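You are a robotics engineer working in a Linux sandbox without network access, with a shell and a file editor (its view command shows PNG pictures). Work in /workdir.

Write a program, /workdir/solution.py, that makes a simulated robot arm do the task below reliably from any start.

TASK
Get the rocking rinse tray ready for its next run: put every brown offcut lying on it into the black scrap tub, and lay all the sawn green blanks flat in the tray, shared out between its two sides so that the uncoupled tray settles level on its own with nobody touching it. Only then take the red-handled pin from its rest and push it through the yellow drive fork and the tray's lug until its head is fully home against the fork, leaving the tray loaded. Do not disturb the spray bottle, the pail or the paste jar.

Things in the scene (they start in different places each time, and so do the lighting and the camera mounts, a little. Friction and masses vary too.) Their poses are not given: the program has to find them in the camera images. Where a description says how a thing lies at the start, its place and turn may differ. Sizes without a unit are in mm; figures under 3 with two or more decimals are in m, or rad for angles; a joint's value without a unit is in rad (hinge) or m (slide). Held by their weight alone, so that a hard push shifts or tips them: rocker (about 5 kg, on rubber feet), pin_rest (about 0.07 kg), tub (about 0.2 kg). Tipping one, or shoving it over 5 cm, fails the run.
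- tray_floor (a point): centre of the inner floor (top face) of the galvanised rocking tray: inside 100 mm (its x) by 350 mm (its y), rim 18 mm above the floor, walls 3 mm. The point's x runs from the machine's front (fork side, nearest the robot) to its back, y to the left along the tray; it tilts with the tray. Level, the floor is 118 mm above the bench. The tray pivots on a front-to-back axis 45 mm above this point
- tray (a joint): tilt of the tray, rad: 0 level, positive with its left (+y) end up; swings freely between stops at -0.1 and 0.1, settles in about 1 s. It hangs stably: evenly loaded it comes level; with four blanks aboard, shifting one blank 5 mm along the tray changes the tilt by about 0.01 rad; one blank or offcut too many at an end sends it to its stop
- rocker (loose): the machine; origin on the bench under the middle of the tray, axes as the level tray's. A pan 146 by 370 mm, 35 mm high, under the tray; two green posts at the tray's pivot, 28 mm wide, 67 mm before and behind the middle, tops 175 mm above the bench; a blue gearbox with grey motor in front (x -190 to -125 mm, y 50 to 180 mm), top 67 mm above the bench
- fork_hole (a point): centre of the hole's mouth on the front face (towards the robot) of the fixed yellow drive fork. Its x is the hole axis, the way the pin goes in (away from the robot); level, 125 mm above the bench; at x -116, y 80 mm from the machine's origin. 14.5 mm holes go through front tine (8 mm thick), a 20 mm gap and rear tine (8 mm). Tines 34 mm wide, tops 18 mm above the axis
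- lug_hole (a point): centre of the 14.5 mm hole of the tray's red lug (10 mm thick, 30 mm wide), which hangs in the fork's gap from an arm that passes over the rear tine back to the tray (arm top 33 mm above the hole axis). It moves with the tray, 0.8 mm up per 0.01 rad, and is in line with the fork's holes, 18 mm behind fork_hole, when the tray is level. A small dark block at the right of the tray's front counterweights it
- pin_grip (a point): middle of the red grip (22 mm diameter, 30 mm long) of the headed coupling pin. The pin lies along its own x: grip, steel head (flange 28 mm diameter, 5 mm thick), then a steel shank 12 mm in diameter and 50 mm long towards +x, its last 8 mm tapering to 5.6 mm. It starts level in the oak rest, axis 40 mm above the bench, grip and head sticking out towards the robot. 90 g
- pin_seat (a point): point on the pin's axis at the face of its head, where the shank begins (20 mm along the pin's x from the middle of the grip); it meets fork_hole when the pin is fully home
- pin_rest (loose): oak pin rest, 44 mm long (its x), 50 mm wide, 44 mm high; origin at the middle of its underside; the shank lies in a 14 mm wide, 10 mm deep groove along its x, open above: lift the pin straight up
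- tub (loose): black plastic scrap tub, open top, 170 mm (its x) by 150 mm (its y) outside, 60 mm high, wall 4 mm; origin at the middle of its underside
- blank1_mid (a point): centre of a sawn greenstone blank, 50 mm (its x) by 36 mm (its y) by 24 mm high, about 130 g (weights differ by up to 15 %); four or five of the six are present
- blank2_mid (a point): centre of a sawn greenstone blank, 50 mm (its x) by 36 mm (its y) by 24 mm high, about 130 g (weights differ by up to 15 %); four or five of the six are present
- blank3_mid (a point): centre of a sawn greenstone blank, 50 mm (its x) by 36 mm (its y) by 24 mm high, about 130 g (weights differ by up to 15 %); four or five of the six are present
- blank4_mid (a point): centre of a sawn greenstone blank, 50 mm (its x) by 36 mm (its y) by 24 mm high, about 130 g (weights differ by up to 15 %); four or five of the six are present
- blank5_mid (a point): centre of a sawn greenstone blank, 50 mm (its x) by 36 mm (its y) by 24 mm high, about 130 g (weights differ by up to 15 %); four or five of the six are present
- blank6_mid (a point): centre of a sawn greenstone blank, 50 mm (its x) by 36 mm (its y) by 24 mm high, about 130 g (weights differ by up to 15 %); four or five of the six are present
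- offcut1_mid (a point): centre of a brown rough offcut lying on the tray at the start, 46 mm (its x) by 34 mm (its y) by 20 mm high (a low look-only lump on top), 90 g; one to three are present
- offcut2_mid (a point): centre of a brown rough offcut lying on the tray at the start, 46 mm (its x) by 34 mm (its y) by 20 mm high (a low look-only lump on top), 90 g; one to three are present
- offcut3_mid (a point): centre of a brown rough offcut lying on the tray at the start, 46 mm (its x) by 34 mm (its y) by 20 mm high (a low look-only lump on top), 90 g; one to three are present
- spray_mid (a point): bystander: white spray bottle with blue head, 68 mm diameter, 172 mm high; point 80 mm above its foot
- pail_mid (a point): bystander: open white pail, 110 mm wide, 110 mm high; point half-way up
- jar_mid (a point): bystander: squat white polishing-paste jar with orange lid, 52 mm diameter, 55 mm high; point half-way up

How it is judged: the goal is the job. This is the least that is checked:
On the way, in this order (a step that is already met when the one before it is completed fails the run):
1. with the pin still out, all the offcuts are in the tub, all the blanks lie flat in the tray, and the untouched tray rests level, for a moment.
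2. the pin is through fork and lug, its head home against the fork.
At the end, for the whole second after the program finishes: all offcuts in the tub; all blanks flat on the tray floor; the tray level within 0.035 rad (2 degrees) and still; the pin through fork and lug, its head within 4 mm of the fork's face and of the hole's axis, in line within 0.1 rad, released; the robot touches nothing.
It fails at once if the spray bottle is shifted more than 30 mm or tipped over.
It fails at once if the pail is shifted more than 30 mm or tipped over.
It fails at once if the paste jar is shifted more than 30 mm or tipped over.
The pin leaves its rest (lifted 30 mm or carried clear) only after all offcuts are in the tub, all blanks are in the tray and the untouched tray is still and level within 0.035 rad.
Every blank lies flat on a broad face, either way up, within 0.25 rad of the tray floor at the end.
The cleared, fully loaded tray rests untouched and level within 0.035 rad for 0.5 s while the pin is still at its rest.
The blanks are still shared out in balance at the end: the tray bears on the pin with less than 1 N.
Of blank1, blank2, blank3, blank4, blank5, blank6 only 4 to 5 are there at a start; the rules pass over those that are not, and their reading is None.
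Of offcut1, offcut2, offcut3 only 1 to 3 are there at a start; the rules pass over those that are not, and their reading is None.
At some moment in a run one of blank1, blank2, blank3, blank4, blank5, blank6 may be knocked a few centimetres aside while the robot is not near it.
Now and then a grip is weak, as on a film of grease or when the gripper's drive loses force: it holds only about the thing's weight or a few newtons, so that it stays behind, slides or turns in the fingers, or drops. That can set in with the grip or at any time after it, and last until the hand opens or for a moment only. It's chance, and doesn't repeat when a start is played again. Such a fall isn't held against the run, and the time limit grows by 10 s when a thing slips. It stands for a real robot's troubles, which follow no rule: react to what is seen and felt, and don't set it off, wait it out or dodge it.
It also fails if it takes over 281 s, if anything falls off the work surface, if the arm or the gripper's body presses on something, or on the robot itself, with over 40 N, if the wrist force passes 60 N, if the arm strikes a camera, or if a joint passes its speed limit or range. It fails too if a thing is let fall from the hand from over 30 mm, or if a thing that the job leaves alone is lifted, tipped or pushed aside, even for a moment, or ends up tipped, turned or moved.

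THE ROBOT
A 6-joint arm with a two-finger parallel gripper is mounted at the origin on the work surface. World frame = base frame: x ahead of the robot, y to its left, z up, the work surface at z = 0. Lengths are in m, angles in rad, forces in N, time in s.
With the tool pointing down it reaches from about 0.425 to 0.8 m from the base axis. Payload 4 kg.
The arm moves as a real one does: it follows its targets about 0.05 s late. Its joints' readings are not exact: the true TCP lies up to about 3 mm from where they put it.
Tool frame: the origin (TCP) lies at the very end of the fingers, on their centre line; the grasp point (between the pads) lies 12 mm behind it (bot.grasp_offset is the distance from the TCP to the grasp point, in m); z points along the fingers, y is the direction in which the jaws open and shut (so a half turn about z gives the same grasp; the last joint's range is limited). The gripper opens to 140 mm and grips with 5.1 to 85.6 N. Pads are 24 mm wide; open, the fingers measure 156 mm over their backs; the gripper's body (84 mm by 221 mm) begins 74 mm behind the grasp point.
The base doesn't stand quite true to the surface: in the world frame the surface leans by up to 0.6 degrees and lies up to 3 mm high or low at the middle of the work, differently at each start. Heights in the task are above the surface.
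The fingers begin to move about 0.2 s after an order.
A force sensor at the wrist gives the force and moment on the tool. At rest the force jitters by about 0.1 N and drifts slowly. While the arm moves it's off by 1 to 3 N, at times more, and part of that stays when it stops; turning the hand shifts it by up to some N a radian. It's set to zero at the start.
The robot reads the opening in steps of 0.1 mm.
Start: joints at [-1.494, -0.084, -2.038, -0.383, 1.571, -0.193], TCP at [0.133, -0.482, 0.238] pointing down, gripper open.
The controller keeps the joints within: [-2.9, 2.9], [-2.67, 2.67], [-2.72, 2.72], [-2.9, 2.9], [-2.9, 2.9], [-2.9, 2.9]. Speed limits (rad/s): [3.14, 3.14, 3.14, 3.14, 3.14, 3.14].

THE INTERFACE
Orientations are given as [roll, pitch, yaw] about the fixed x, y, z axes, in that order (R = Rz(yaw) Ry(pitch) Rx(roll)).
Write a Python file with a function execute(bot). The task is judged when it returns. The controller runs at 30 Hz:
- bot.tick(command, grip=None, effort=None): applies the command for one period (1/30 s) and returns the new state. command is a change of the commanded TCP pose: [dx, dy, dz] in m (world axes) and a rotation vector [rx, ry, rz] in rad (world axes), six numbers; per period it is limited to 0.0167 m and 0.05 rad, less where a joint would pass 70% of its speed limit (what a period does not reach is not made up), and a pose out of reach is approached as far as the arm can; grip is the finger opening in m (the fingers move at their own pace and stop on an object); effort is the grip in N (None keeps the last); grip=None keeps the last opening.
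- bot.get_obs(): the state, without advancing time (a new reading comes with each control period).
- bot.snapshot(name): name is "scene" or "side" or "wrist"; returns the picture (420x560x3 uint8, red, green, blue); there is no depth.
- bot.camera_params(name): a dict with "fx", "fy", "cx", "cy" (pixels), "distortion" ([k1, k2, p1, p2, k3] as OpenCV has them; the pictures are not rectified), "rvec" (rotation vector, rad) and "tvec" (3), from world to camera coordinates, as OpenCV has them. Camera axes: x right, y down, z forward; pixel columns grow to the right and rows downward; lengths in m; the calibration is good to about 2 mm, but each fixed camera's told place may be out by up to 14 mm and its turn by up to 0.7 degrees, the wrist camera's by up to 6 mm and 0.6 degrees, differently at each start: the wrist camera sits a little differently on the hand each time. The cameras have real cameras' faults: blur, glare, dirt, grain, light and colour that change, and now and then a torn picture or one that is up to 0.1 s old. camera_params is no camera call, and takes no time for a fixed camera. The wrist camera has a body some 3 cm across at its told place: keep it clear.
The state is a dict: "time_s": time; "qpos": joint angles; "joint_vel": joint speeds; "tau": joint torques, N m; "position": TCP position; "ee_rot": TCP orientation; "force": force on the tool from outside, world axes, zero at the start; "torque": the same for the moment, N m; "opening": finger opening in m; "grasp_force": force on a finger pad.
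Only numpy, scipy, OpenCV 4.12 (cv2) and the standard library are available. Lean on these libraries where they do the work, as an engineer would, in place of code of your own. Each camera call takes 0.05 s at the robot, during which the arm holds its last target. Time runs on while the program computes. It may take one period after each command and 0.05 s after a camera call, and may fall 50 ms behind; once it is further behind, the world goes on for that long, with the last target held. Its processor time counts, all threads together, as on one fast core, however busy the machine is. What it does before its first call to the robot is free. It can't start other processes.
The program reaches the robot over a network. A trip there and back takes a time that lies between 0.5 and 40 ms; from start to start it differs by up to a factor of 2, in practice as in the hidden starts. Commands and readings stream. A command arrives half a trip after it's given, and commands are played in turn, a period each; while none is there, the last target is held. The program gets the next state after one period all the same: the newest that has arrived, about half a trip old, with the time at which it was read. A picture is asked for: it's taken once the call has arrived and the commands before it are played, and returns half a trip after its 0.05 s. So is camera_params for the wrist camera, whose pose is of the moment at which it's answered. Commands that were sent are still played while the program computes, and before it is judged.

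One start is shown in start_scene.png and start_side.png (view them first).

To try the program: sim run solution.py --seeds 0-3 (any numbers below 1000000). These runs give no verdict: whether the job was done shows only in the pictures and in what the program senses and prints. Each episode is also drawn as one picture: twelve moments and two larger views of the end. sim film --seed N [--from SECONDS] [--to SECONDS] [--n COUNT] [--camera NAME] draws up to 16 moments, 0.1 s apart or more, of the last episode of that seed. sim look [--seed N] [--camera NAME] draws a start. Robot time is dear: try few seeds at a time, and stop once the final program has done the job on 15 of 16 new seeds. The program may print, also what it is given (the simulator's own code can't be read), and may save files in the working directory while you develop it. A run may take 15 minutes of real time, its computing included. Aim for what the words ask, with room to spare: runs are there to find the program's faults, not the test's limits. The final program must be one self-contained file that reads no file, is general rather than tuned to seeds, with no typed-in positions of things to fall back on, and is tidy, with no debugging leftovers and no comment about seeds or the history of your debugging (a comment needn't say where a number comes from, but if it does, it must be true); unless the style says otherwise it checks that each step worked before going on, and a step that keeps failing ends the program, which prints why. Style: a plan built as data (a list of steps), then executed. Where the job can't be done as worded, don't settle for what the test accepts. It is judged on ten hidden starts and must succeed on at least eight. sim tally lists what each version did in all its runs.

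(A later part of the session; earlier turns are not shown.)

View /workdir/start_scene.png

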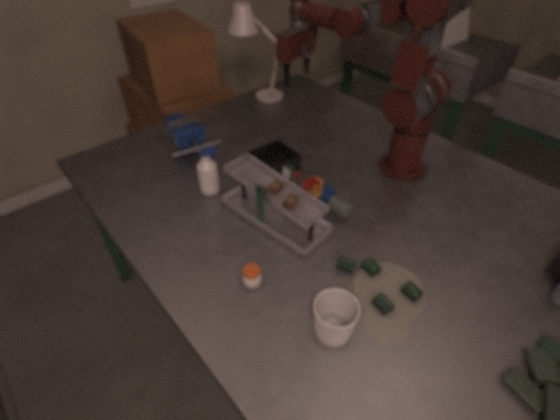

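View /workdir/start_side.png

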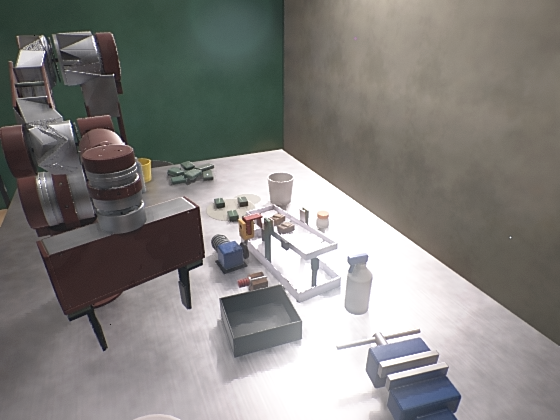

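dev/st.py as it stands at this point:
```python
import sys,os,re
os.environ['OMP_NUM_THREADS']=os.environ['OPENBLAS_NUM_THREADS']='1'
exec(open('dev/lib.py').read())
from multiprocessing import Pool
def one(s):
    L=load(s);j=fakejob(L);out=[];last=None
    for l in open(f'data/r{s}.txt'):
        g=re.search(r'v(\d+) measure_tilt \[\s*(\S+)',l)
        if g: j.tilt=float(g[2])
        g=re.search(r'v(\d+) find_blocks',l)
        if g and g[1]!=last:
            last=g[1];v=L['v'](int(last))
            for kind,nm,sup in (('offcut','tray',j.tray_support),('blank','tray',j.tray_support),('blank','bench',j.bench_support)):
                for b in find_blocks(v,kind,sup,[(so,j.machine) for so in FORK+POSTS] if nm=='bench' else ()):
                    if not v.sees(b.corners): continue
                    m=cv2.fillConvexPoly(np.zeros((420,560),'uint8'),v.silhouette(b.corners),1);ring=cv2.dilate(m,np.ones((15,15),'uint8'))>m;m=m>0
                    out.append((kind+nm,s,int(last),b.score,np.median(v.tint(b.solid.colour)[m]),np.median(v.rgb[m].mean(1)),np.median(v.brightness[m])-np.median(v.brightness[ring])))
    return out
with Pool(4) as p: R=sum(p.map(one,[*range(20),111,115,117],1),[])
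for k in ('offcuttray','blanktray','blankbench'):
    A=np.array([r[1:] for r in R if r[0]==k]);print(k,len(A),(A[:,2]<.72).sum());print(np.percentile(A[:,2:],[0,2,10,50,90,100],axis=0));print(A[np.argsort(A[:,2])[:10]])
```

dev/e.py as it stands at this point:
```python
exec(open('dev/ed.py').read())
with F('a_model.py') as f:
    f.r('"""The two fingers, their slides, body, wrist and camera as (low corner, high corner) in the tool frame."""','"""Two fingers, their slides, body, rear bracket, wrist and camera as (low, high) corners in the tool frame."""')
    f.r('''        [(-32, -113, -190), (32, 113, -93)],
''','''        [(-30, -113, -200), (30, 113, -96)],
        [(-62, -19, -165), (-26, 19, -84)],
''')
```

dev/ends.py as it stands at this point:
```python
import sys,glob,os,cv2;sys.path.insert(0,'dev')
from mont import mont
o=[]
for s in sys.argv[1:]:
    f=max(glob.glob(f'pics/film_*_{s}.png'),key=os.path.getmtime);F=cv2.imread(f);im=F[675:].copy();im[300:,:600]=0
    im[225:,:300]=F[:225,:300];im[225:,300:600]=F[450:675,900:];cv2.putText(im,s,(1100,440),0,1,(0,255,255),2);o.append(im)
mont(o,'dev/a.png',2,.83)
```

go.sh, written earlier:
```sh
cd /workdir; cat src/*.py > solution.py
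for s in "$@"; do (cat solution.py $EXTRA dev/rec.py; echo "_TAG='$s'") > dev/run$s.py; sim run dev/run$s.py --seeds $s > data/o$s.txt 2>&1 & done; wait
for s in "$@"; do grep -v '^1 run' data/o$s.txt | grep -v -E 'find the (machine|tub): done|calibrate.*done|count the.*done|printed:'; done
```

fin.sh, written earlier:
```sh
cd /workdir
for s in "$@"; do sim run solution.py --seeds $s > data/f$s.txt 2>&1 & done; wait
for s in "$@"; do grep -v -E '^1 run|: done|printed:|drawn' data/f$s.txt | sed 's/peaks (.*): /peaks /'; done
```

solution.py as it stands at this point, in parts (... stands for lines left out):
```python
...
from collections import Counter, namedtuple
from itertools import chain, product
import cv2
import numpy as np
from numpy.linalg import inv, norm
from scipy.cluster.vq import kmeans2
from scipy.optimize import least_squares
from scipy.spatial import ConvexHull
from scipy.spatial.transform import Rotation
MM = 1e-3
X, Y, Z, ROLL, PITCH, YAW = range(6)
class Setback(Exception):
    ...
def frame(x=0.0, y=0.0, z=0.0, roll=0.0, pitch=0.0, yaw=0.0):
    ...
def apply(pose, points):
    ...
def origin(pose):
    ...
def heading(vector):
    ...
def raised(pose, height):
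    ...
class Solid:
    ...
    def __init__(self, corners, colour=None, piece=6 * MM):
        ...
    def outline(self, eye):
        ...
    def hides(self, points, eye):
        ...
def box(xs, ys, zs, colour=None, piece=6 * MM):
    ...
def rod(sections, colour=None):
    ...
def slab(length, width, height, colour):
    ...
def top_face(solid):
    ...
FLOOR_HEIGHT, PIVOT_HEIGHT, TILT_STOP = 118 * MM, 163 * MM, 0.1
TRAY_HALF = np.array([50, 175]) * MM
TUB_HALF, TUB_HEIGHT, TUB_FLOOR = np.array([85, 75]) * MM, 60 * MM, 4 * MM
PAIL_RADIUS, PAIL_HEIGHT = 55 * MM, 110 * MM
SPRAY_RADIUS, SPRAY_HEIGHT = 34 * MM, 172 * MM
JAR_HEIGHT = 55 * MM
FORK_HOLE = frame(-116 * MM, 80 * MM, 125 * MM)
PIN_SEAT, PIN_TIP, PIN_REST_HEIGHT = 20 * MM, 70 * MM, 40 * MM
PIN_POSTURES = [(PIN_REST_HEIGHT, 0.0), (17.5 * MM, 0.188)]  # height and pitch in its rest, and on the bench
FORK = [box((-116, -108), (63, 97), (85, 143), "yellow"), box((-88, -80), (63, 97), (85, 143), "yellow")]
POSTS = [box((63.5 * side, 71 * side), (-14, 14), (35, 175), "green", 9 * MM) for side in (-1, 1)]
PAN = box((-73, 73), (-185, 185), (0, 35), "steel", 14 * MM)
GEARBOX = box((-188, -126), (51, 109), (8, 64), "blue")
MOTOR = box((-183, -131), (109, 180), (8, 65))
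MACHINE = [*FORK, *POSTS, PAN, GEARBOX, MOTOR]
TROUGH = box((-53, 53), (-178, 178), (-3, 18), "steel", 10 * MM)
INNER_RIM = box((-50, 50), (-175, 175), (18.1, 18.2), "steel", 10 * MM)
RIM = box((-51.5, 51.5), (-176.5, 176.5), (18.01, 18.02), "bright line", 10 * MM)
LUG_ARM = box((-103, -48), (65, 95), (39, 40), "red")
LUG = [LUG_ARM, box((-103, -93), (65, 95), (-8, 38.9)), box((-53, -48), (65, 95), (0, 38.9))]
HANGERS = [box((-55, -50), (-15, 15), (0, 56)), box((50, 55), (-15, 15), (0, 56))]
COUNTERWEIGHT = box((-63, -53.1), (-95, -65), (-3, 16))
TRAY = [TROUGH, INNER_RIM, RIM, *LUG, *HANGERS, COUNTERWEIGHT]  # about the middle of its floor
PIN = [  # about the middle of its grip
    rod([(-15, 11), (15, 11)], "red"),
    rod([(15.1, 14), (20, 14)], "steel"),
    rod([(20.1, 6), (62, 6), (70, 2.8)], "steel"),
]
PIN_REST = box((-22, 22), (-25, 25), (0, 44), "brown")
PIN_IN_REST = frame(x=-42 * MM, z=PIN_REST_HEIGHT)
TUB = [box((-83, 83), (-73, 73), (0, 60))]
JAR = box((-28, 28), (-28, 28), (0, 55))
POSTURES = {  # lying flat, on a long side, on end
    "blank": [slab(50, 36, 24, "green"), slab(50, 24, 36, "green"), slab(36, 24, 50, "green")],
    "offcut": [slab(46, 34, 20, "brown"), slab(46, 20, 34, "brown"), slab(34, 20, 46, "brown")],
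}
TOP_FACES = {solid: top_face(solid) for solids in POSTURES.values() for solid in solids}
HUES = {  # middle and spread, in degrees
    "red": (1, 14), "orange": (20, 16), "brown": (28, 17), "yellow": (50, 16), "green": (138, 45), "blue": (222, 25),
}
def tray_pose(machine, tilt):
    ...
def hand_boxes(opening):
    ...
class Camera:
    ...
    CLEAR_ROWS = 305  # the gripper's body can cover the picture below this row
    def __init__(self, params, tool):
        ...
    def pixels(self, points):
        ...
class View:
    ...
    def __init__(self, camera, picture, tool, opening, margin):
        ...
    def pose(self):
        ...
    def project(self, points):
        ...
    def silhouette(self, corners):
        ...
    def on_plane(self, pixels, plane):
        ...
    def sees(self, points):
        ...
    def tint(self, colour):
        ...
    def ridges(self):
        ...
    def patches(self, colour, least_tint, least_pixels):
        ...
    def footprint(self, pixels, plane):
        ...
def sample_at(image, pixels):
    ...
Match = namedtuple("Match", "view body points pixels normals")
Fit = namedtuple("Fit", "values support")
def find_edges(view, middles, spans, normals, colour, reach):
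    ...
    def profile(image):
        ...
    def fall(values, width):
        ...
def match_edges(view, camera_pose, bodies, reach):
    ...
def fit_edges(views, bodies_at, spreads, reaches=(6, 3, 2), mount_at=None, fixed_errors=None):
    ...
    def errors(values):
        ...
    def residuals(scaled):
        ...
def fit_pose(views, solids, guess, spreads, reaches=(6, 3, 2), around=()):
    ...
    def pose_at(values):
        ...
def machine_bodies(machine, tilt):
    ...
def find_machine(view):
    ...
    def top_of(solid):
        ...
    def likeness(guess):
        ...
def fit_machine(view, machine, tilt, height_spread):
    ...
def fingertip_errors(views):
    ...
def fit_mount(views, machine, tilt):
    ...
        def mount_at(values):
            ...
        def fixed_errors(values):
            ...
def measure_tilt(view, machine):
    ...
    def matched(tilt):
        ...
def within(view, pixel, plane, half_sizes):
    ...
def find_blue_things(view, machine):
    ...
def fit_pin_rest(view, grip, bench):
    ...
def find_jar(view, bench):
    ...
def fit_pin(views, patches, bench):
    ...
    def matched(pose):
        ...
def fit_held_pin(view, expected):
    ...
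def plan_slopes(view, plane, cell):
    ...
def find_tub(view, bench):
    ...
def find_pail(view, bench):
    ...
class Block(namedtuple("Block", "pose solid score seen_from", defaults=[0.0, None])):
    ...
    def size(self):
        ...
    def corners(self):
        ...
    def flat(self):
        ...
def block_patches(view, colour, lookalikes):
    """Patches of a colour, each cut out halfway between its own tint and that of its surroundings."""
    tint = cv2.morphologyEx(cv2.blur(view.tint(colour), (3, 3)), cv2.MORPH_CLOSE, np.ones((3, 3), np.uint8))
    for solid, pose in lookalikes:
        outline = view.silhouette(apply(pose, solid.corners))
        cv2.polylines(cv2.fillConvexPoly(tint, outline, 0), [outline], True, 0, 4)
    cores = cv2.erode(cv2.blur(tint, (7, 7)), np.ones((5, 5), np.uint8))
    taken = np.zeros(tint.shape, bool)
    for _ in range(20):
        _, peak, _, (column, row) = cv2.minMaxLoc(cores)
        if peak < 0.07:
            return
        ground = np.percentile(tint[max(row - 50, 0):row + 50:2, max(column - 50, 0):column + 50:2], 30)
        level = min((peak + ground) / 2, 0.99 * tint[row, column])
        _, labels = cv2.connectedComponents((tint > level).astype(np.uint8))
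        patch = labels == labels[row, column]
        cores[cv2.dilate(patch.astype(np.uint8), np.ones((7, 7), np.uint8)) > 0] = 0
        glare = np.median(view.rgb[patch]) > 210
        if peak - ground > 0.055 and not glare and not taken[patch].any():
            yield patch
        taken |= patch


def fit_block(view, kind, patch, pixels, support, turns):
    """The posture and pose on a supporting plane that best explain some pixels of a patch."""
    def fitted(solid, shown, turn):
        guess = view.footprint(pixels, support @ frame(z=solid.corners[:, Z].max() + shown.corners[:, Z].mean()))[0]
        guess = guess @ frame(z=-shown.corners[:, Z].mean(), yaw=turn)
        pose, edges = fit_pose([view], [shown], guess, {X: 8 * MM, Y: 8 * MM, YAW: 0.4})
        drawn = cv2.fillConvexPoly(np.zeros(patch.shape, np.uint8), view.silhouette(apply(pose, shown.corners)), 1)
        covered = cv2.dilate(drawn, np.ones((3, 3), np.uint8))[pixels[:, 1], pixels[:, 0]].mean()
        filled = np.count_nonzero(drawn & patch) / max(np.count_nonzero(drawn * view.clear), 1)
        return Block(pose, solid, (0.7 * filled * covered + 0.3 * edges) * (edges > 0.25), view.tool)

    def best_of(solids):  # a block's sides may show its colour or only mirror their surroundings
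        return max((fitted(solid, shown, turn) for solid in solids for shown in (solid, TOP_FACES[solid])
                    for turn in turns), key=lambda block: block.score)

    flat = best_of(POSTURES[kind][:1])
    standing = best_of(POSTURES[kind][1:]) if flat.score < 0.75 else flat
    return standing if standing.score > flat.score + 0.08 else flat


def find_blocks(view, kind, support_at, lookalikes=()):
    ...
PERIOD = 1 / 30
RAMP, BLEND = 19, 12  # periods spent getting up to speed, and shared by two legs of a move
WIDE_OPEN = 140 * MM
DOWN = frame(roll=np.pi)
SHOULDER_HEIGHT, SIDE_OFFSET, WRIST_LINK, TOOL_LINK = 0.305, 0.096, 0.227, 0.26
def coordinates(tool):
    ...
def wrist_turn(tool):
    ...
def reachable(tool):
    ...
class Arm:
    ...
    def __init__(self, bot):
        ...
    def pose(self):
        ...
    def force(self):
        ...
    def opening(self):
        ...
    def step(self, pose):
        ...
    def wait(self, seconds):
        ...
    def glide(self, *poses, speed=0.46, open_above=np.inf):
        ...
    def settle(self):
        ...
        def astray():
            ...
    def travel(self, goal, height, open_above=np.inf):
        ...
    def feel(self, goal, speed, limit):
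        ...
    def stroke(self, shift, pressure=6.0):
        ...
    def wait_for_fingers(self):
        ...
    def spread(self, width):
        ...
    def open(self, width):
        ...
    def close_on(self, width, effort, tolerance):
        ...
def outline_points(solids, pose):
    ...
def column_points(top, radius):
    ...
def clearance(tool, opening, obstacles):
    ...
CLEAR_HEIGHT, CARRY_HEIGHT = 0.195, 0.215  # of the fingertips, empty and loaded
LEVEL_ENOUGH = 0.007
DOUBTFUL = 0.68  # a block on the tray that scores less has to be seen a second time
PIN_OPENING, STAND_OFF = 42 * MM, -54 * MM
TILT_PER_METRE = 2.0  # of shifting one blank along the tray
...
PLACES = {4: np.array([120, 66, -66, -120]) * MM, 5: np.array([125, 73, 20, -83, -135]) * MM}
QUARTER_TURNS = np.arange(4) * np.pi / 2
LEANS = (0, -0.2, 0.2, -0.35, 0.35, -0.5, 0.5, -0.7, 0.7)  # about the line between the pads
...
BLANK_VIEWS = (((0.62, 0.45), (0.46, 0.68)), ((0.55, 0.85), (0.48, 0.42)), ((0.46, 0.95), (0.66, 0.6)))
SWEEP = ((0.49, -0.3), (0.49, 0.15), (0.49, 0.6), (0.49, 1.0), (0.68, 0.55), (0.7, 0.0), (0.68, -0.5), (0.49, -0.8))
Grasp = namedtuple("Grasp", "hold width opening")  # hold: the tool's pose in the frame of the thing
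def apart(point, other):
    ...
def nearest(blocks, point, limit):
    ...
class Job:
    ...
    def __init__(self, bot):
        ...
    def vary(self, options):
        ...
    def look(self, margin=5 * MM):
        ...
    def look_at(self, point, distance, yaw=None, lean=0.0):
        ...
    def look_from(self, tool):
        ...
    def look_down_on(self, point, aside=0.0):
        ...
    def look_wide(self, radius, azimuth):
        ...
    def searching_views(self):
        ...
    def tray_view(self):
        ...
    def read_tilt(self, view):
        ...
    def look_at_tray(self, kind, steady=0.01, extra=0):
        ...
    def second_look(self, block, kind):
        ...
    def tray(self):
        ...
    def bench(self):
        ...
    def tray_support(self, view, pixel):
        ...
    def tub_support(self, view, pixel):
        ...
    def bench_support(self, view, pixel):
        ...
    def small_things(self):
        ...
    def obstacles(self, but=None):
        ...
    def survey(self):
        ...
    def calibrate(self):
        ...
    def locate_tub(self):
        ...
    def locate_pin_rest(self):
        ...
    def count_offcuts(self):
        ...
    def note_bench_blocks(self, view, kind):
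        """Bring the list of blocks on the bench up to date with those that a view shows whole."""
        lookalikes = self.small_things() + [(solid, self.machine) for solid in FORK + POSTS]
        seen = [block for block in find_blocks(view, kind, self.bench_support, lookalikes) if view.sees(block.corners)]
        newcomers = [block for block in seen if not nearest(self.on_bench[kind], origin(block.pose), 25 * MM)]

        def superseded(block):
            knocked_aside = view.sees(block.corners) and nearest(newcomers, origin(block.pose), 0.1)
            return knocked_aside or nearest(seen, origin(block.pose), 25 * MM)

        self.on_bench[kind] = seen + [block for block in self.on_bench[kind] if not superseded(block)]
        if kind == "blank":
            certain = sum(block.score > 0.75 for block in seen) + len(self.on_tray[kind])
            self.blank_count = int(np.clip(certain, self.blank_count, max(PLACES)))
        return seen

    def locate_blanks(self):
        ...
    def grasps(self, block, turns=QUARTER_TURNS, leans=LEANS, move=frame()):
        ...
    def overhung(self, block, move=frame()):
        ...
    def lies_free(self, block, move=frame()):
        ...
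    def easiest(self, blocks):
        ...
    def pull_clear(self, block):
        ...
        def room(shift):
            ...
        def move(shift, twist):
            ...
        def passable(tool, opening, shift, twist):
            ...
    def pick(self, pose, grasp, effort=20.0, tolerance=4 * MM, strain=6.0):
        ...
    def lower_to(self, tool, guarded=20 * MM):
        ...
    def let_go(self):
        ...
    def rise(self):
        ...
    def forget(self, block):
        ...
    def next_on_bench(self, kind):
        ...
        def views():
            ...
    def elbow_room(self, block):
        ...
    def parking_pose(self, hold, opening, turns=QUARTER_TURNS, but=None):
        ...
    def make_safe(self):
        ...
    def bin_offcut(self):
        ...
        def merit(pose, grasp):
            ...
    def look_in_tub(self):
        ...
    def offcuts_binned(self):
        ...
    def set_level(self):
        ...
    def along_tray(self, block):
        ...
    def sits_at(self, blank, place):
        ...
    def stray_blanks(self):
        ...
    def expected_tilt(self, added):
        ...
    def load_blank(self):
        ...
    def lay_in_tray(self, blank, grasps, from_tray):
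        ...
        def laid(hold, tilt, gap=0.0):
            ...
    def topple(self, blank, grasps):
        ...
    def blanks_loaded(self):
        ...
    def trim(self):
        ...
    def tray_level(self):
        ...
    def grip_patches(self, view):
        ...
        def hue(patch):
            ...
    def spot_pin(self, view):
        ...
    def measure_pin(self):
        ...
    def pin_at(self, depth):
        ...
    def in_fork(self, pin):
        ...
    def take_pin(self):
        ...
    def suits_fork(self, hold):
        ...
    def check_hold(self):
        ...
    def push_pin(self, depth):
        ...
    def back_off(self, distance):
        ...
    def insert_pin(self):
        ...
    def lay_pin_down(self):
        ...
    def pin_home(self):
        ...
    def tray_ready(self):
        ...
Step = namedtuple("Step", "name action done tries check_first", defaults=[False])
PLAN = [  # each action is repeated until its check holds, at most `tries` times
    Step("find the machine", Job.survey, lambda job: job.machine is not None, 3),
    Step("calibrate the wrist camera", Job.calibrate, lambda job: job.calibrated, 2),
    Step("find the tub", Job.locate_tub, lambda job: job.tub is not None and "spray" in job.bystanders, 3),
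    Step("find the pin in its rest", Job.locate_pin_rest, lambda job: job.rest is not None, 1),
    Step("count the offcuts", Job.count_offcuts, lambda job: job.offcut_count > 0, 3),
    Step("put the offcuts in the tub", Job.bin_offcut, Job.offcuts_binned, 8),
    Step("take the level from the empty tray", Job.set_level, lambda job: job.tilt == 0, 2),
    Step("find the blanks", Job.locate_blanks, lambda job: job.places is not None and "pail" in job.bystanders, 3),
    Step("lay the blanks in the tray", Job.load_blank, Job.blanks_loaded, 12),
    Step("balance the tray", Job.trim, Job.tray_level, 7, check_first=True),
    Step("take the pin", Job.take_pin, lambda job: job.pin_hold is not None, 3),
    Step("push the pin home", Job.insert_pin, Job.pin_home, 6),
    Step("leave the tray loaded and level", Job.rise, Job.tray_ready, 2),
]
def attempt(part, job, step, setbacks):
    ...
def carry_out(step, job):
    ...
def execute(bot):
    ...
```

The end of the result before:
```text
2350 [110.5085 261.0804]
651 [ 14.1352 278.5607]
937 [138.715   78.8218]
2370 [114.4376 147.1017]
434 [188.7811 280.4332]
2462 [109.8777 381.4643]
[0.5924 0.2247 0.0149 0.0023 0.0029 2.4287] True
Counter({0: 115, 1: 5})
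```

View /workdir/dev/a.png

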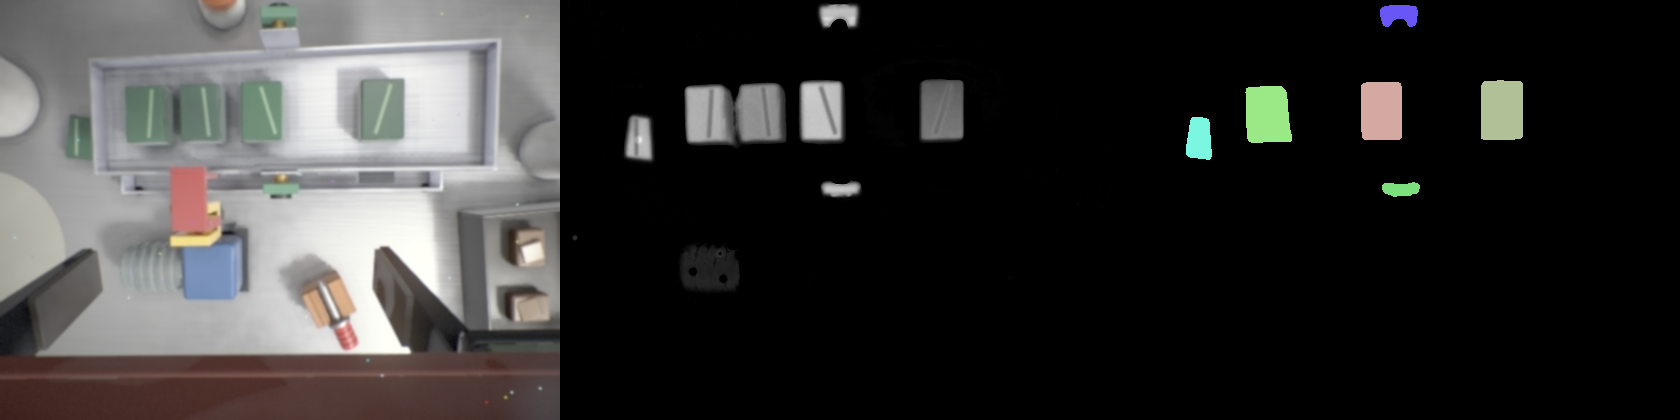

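```bash
cd /workdir && sed -i 's/print(np.percentile.*$/print(A[np.argsort(A[:,2])[:5]]);pickle.dump(R,open(sys.argv[1],"wb"))/' dev/st.py && python3 dev/st.py data/s0.pkl | grep -v '\[' && cat > dev/e.py <<'E'
exec(open('dev/ed.py').read())
with F('b_vision.py') as f:
    f.r("    taken = np.zeros(tint.shape, bool)\n","    taken = np.zeros_like(tint)  # the peak tints of the patches so far\n")
    f.between("        _, labels = cv2.connectedComponents((tint > level)","def fit_block",'''        _, labels = cv2.connectedComponents(((tint > level) & (taken == 0)).astype(np.uint8))
        patch = labels == labels[row, column]
        grown = cv2.dilate(patch.astype(np.uint8), np.ones((7, 7), np.uint8)) > 0
        glare, reflection = np.median(view.rgb[patch]) > 210, peak < 0.6 * taken[grown].max()
        if peak - ground > 0.055 and not glare and not reflection:
            yield patch
        cores[grown], taken[grown] = 0, taken[grown].clip(peak)


''')
E
python3 dev/e.py; python3 dev/st.py data/s1.pkl; python3 -c "
import pickle;from collections import Counter
a,b=[Counter(r[:3] for r in pickle.load(open(f'data/s{i}.pkl','rb'))) for i in (0,1)];print('lost',a-b,'gained',b-a)"; cat src/*.py > solution.py; awk 'length>120' solution.py
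```

```text
offcuttray 77 0
blanktray 340 3
blankbench 221 10
offcuttray 77 0
[[  3.       5.       0.7222   0.1991  90.5864  -0.7465]
 [ 18.       7.       0.7358   0.2387  56.9957  -0.2105]
 [117.       5.       0.7629   0.2956  80.2828  -0.2243]
 [ 13.       7.       0.7631   0.2963  83.3003  -0.4009]
 [ 16.       5.       0.7661   0.3071  75.7346  -0.2262]]
blanktray 342 3
[[ 2.     24.      0.6905  0.1036 90.0255 -0.7826]
 [ 2.     27.      0.6943  0.1031 90.2005 -0.7779]
 [ 2.     18.      0.7109  0.1036 90.1455 -0.7806]
 [ 2.     15.      0.747   0.1043 90.4498 -0.7929]
 [ 2.     21.      0.7514  0.1037 89.8172 -0.7733]]
blankbench 221 10
[[111.      13.       0.6691   0.0909 104.6131  -0.0091]
 [  8.       7.       0.6789   0.1417  67.1031  -0.3817]
 [  6.       7.       0.6791   0.1421  90.3748  -0.1591]
 [  8.      10.       0.6836   0.1412  64.7434  -0.381 ]
 [  8.      16.       0.6846   0.141   61.7975  -0.3815]]
lost Counter() gained Counter({('blanktray', 10, 30): 1, ('blanktray', 111, 33): 1})
```

```bash
cd /workdir && sed -i 's/for solid in FORK + POSTS\]/for solid in (*FORK, *POSTS, MOTOR)]/' src/d_job.py && cat src/*.py > solution.py; awk 'length>120' solution.py; md5sum solution.py; bash dev/fin.sh 300 301 302 303; python3 dev/ends.py 300 301 302 303; cp dev/a.png dev/b.png; bash dev/fin.sh 304 305 306 307; python3 dev/ends.py 304 305 306 307
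```

View /workdir/dev/b.png

View /workdir/dev/a.png

```text
0bedf64f35276531a5fa2421e3b10ba4  solution.py
seed 300: ran (136.94 s, 4.75 s of it while the program computed)
  peaks {'wrist_N': 11.0, 'joint_speed': 0.54}
    Ready: 1 offcut(s) in the tub, 5 blanks in the tray, tilt -0.001 rad, pin 1.3 mm from home.
seed 301: ran (162.85 s, 6.08 s of it while the program computed)
  peaks {'wrist_N': 10.7, 'joint_speed': 0.57}
    Ready: 3 offcut(s) in the tub, 4 blanks in the tray, tilt -0.006 rad, pin 1.3 mm from home.
seed 302: ran (130.23 s, 4.03 s of it while the program computed)
  peaks {'wrist_N': 8.83, 'joint_speed': 0.65}
    Ready: 1 offcut(s) in the tub, 5 blanks in the tray, tilt -0.001 rad, pin 0.5 mm from home.
seed 303: ran (170.74 s, 6.17 s of it while the program computed)
  peaks {'wrist_N': 10.18, 'joint_speed': 0.56}
    Ready: 3 offcut(s) in the tub, 5 blanks in the tray, tilt +0.001 rad, pin 0.7 mm from home.
seed 304: ran (141.08 s, 4.8 s of it while the program computed)
  peaks {'wrist_N': 9.75, 'joint_speed': 0.63}
    Ready: 2 offcut(s) in the tub, 4 blanks in the tray, tilt -0.005 rad, pin 1.8 mm from home.
seed 305: ran (200.14 s, 7.59 s of it while the program computed)
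  peaks {'wrist_N': 59.59, 'joint_speed': 0.55}
     42.7 s  lay the blanks in the tray: the hand bumped into something
     54.4 s  lay the blanks in the tray: the blank is no longer where it was seen
    109.5 s  lay the blanks in the tray: it slipped out of the fingers
    Stopped: could not balance the tray: its check never held.
seed 306: ran (166.42 s, 6.17 s of it while the program computed)
  peaks {'wrist_N': 8.9, 'joint_speed': 0.62}
     81.4 s  lay the blanks in the tray: it slipped out of the fingers
    Ready: 3 offcut(s) in the tub, 4 blanks in the tray, tilt -0.000 rad, pin 0.2 mm from home.
seed 307: ran (169.72 s, 8.36 s of it while the program computed)
  peaks {'wrist_N': 11.62, 'joint_speed': 0.59}
    Ready: 2 offcut(s) in the tub, 4 blanks in the tray, tilt -0.006 rad, pin 1.0 mm from home.
```

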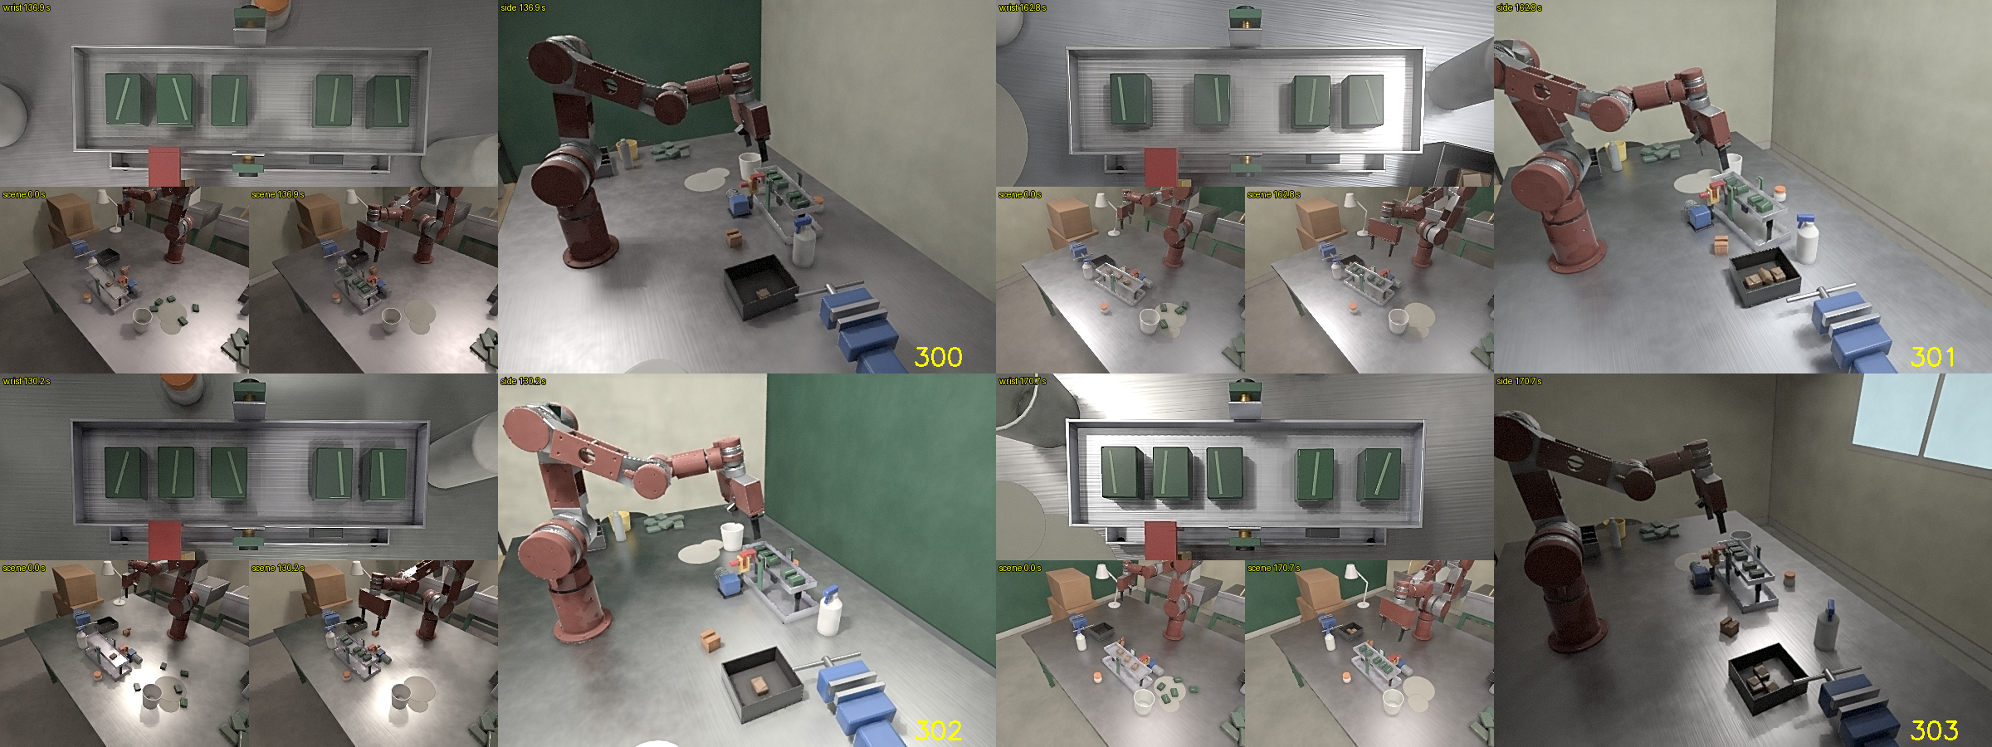

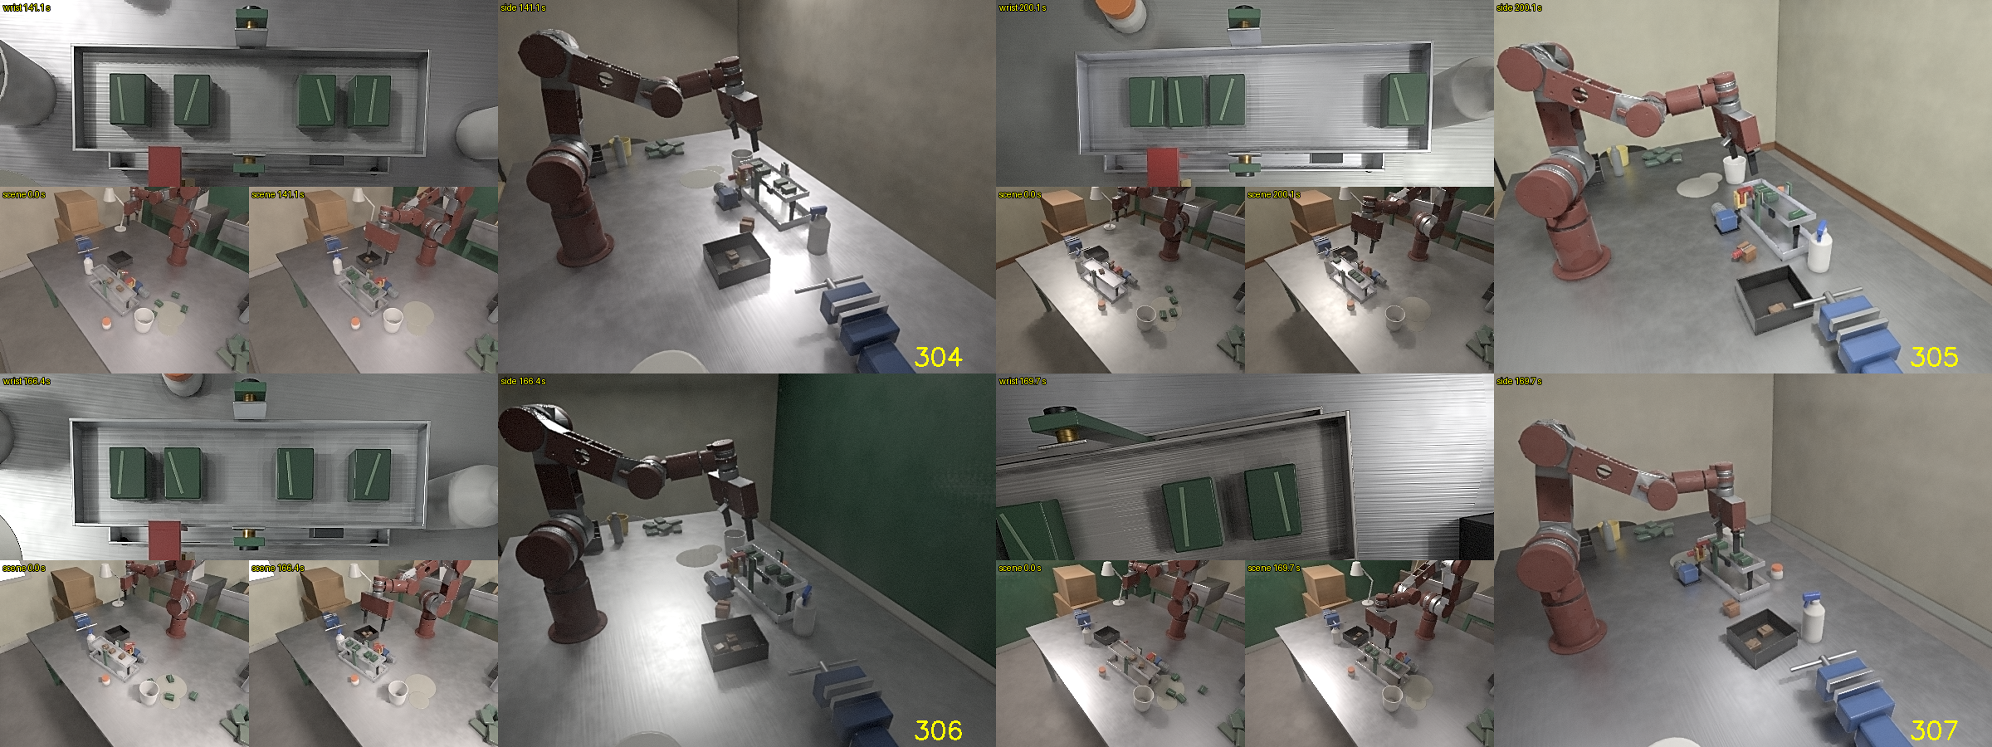

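```bash
cd /workdir && cp $(sim film --seed 305 --from 32 --to 46 --n 12 --camera wrist | sed 's/picture: //') dev/b.png; cp dev/short.py dev/s2.py; echo 'PLAN=PLAN[:8]+[PLAN[8]._replace(tries=3)]' >> dev/s2.py; EXTRA=dev/s2.py bash dev/go.sh 305 307; grep -v measure_tilt data/r305.txt | tail -18;  grep -v measure_tilt data/r307.txt | tail -18
```

View /workdir/dev/b.png

```text
seed 305: ran (87.25 s, 4.54 s of it while the program computed)
  peaks (forces smoothed over 0.04 s; joint_speed as a share of its limit): {'wrist_N': 6.95, 'joint_speed': 0.52}
     13.0 s  find the pin in its rest: done
     19.6 s  put the offcuts in the tub: it slipped out of the fingers
     35.9 s  put the offcuts in the tub: done
     35.9 s  take the level from the empty tray: done
     43.0 s  find the blanks: done
     50.9 s  lay the blanks in the tray: the blank is no longer where it was seen
    Stopped: could not lay the blanks in the tray: the blank is no longer where it was seen.
seed 305 drawn, picture: /workdir/pics/film_81_305.png
seed 307: ran (91.66 s, 4.6 s of it while the program computed)
  peaks (forces smoothed over 0.04 s; joint_speed as a share of its limit): {'wrist_N': 9.84, 'joint_speed': 0.59}
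     13.3 s  find the pin in its rest: done
     48.1 s  put the offcuts in the tub: done
     48.1 s  take the level from the empty tray: done
     51.4 s  find the blanks: done
     72.1 s  lay the blanks in the tray: it slipped out of the fingers
    Stopped: could not lay the blanks in the tray: it slipped out of the fingers.
seed 307 drawn, picture: /workdir/pics/film_82_307.png
  39.5 v14 find_blocks 525,382 y507 h24 s0.71 | 584,346 y471 h24 s0.85
  39.5 v14 find_blocks 526,381 y507 h24 s0.81 | 439,329 y455 h24 s0.80 | 585,347 y472 h24 s0.77
  39.5 v14 find_pail (array([0.711 , 0.3065, 0.1095]), 1.32)
  39.5 v14 find_pail (array([0.7121, 0.3044, 0.1095]), 0.7)
  43.0 v16 find_blocks 525,380 y506 h24 s0.81 | 192,706 y835 h50 s0.63 | 583,346 y470 h24 s0.78
  43.0 v16 find_blocks 418,275 y402 h24 s0.78 | 441,329 y455 h24 s0.71 | 523,376 y501 h24 s0.78 | 581,343 y467 h24 s0.81
  43.0 v16 find_pail (array([0.712 , 0.3035, 0.1095]), 0.9)
  43.0 v16 find_pail (array([0.7116, 0.3062, 0.1095]), 0.53)
  46.5 v17 find_blocks 
  48.4 v18 find_blocks 525,381 y506 h24 s0.83 | 165,756 y886 h24 s0.61 | 583,346 y471 h24 s0.82
  50.9 v19 find_blocks 
  54.7 v21 find_blocks 
  56.9 v22 find_blocks 433,322 y449 h24 s0.67 | 524,381 y506 h24 s0.90 | 583,347 y472 h24 s0.89
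56.9 pick [0.5835, 0.347, 0.004, 0.0014, 0.0006, -0.7666] 0.07 tilt 6.532463757170237e-05
  70.4 v24 find_blocks 670,-3 y125 h24 s0.80
  72.8 v25 find_blocks 524,381 y519 h24 s0.88
72.8 pick [0.5242, 0.3805, 0.004, 0.0014, 0.0005, -0.6769] 0.07 tilt -0.1
  85.8 v27 find_blocks 670,-3 y125 h24 s0.81 | 670,-55 y73 h24 s0.89
  30.2 v8 find_blocks 475,-346 y-397 h20 s0.83
  32.5 v10 find_blocks 614,89 y2 h20 s0.85
32.5 pick [0.6141, 0.0886, 0.1247, 0.0012, 0.003, -0.0614] 0.054000000000000006 tilt -0.0003494196240014512
  45.8 v11 find_blocks 554,-310 y-388 h20 s0.89 | 479,-346 y-414 h20 s0.82
  48.1 v13 find_blocks 
  51.4 v15 find_blocks 438,315 y247 h24 s0.80 | 540,437 y356 h24 s0.85 | 556,372 y290 h24 s0.78
  51.4 v15 find_blocks 433,315 y248 h24 s0.84 | 385,484 y421 h24 s0.81 | 542,434 y354 h24 s0.83 | 556,371 y289 h24 s0.80
  51.4 v15 find_pail (array([0.7461, 0.313 , 0.112 ]), 1.17)
  51.4 v15 find_pail (array([0.6006, 0.2251, 0.1123]), 0.35)
  53.4 v16 find_blocks 555,372 y290 h24 s0.95 | 541,434 y353 h24 s0.84 | 384,483 y421 h24 s0.92
53.4 pick [0.3844, 0.4833, 0.0076, 0.0008, 0.0027, 0.0968] 0.05600000000000001 tilt 0.0
  65.6 v18 find_blocks 601,200 y118 h24 s0.80
  67.5 v19 find_blocks 433,315 y261 h24 s0.96
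67.5 pick [0.4332, 0.3148, 0.0073, 0.0003, 0.0028, -0.1059] 0.05600000000000001 tilt -0.1
  76.0 v21 find_blocks 601,200 y118 h24 s0.80
  78.1 v22 find_blocks 438,314 y260 h24 s0.65 | 555,373 y304 h24 s0.87 | 541,435 y367 h24 s0.94
78.1 pick [0.541, 0.4347, 0.0071, 0.0028, -0.0002, 1.4438] 0.05600000000000001 tilt -0.1
  90.1 v24 find_blocks 608,147 y64 h24 s0.79 | 601,200 y118 h24 s0.81
```

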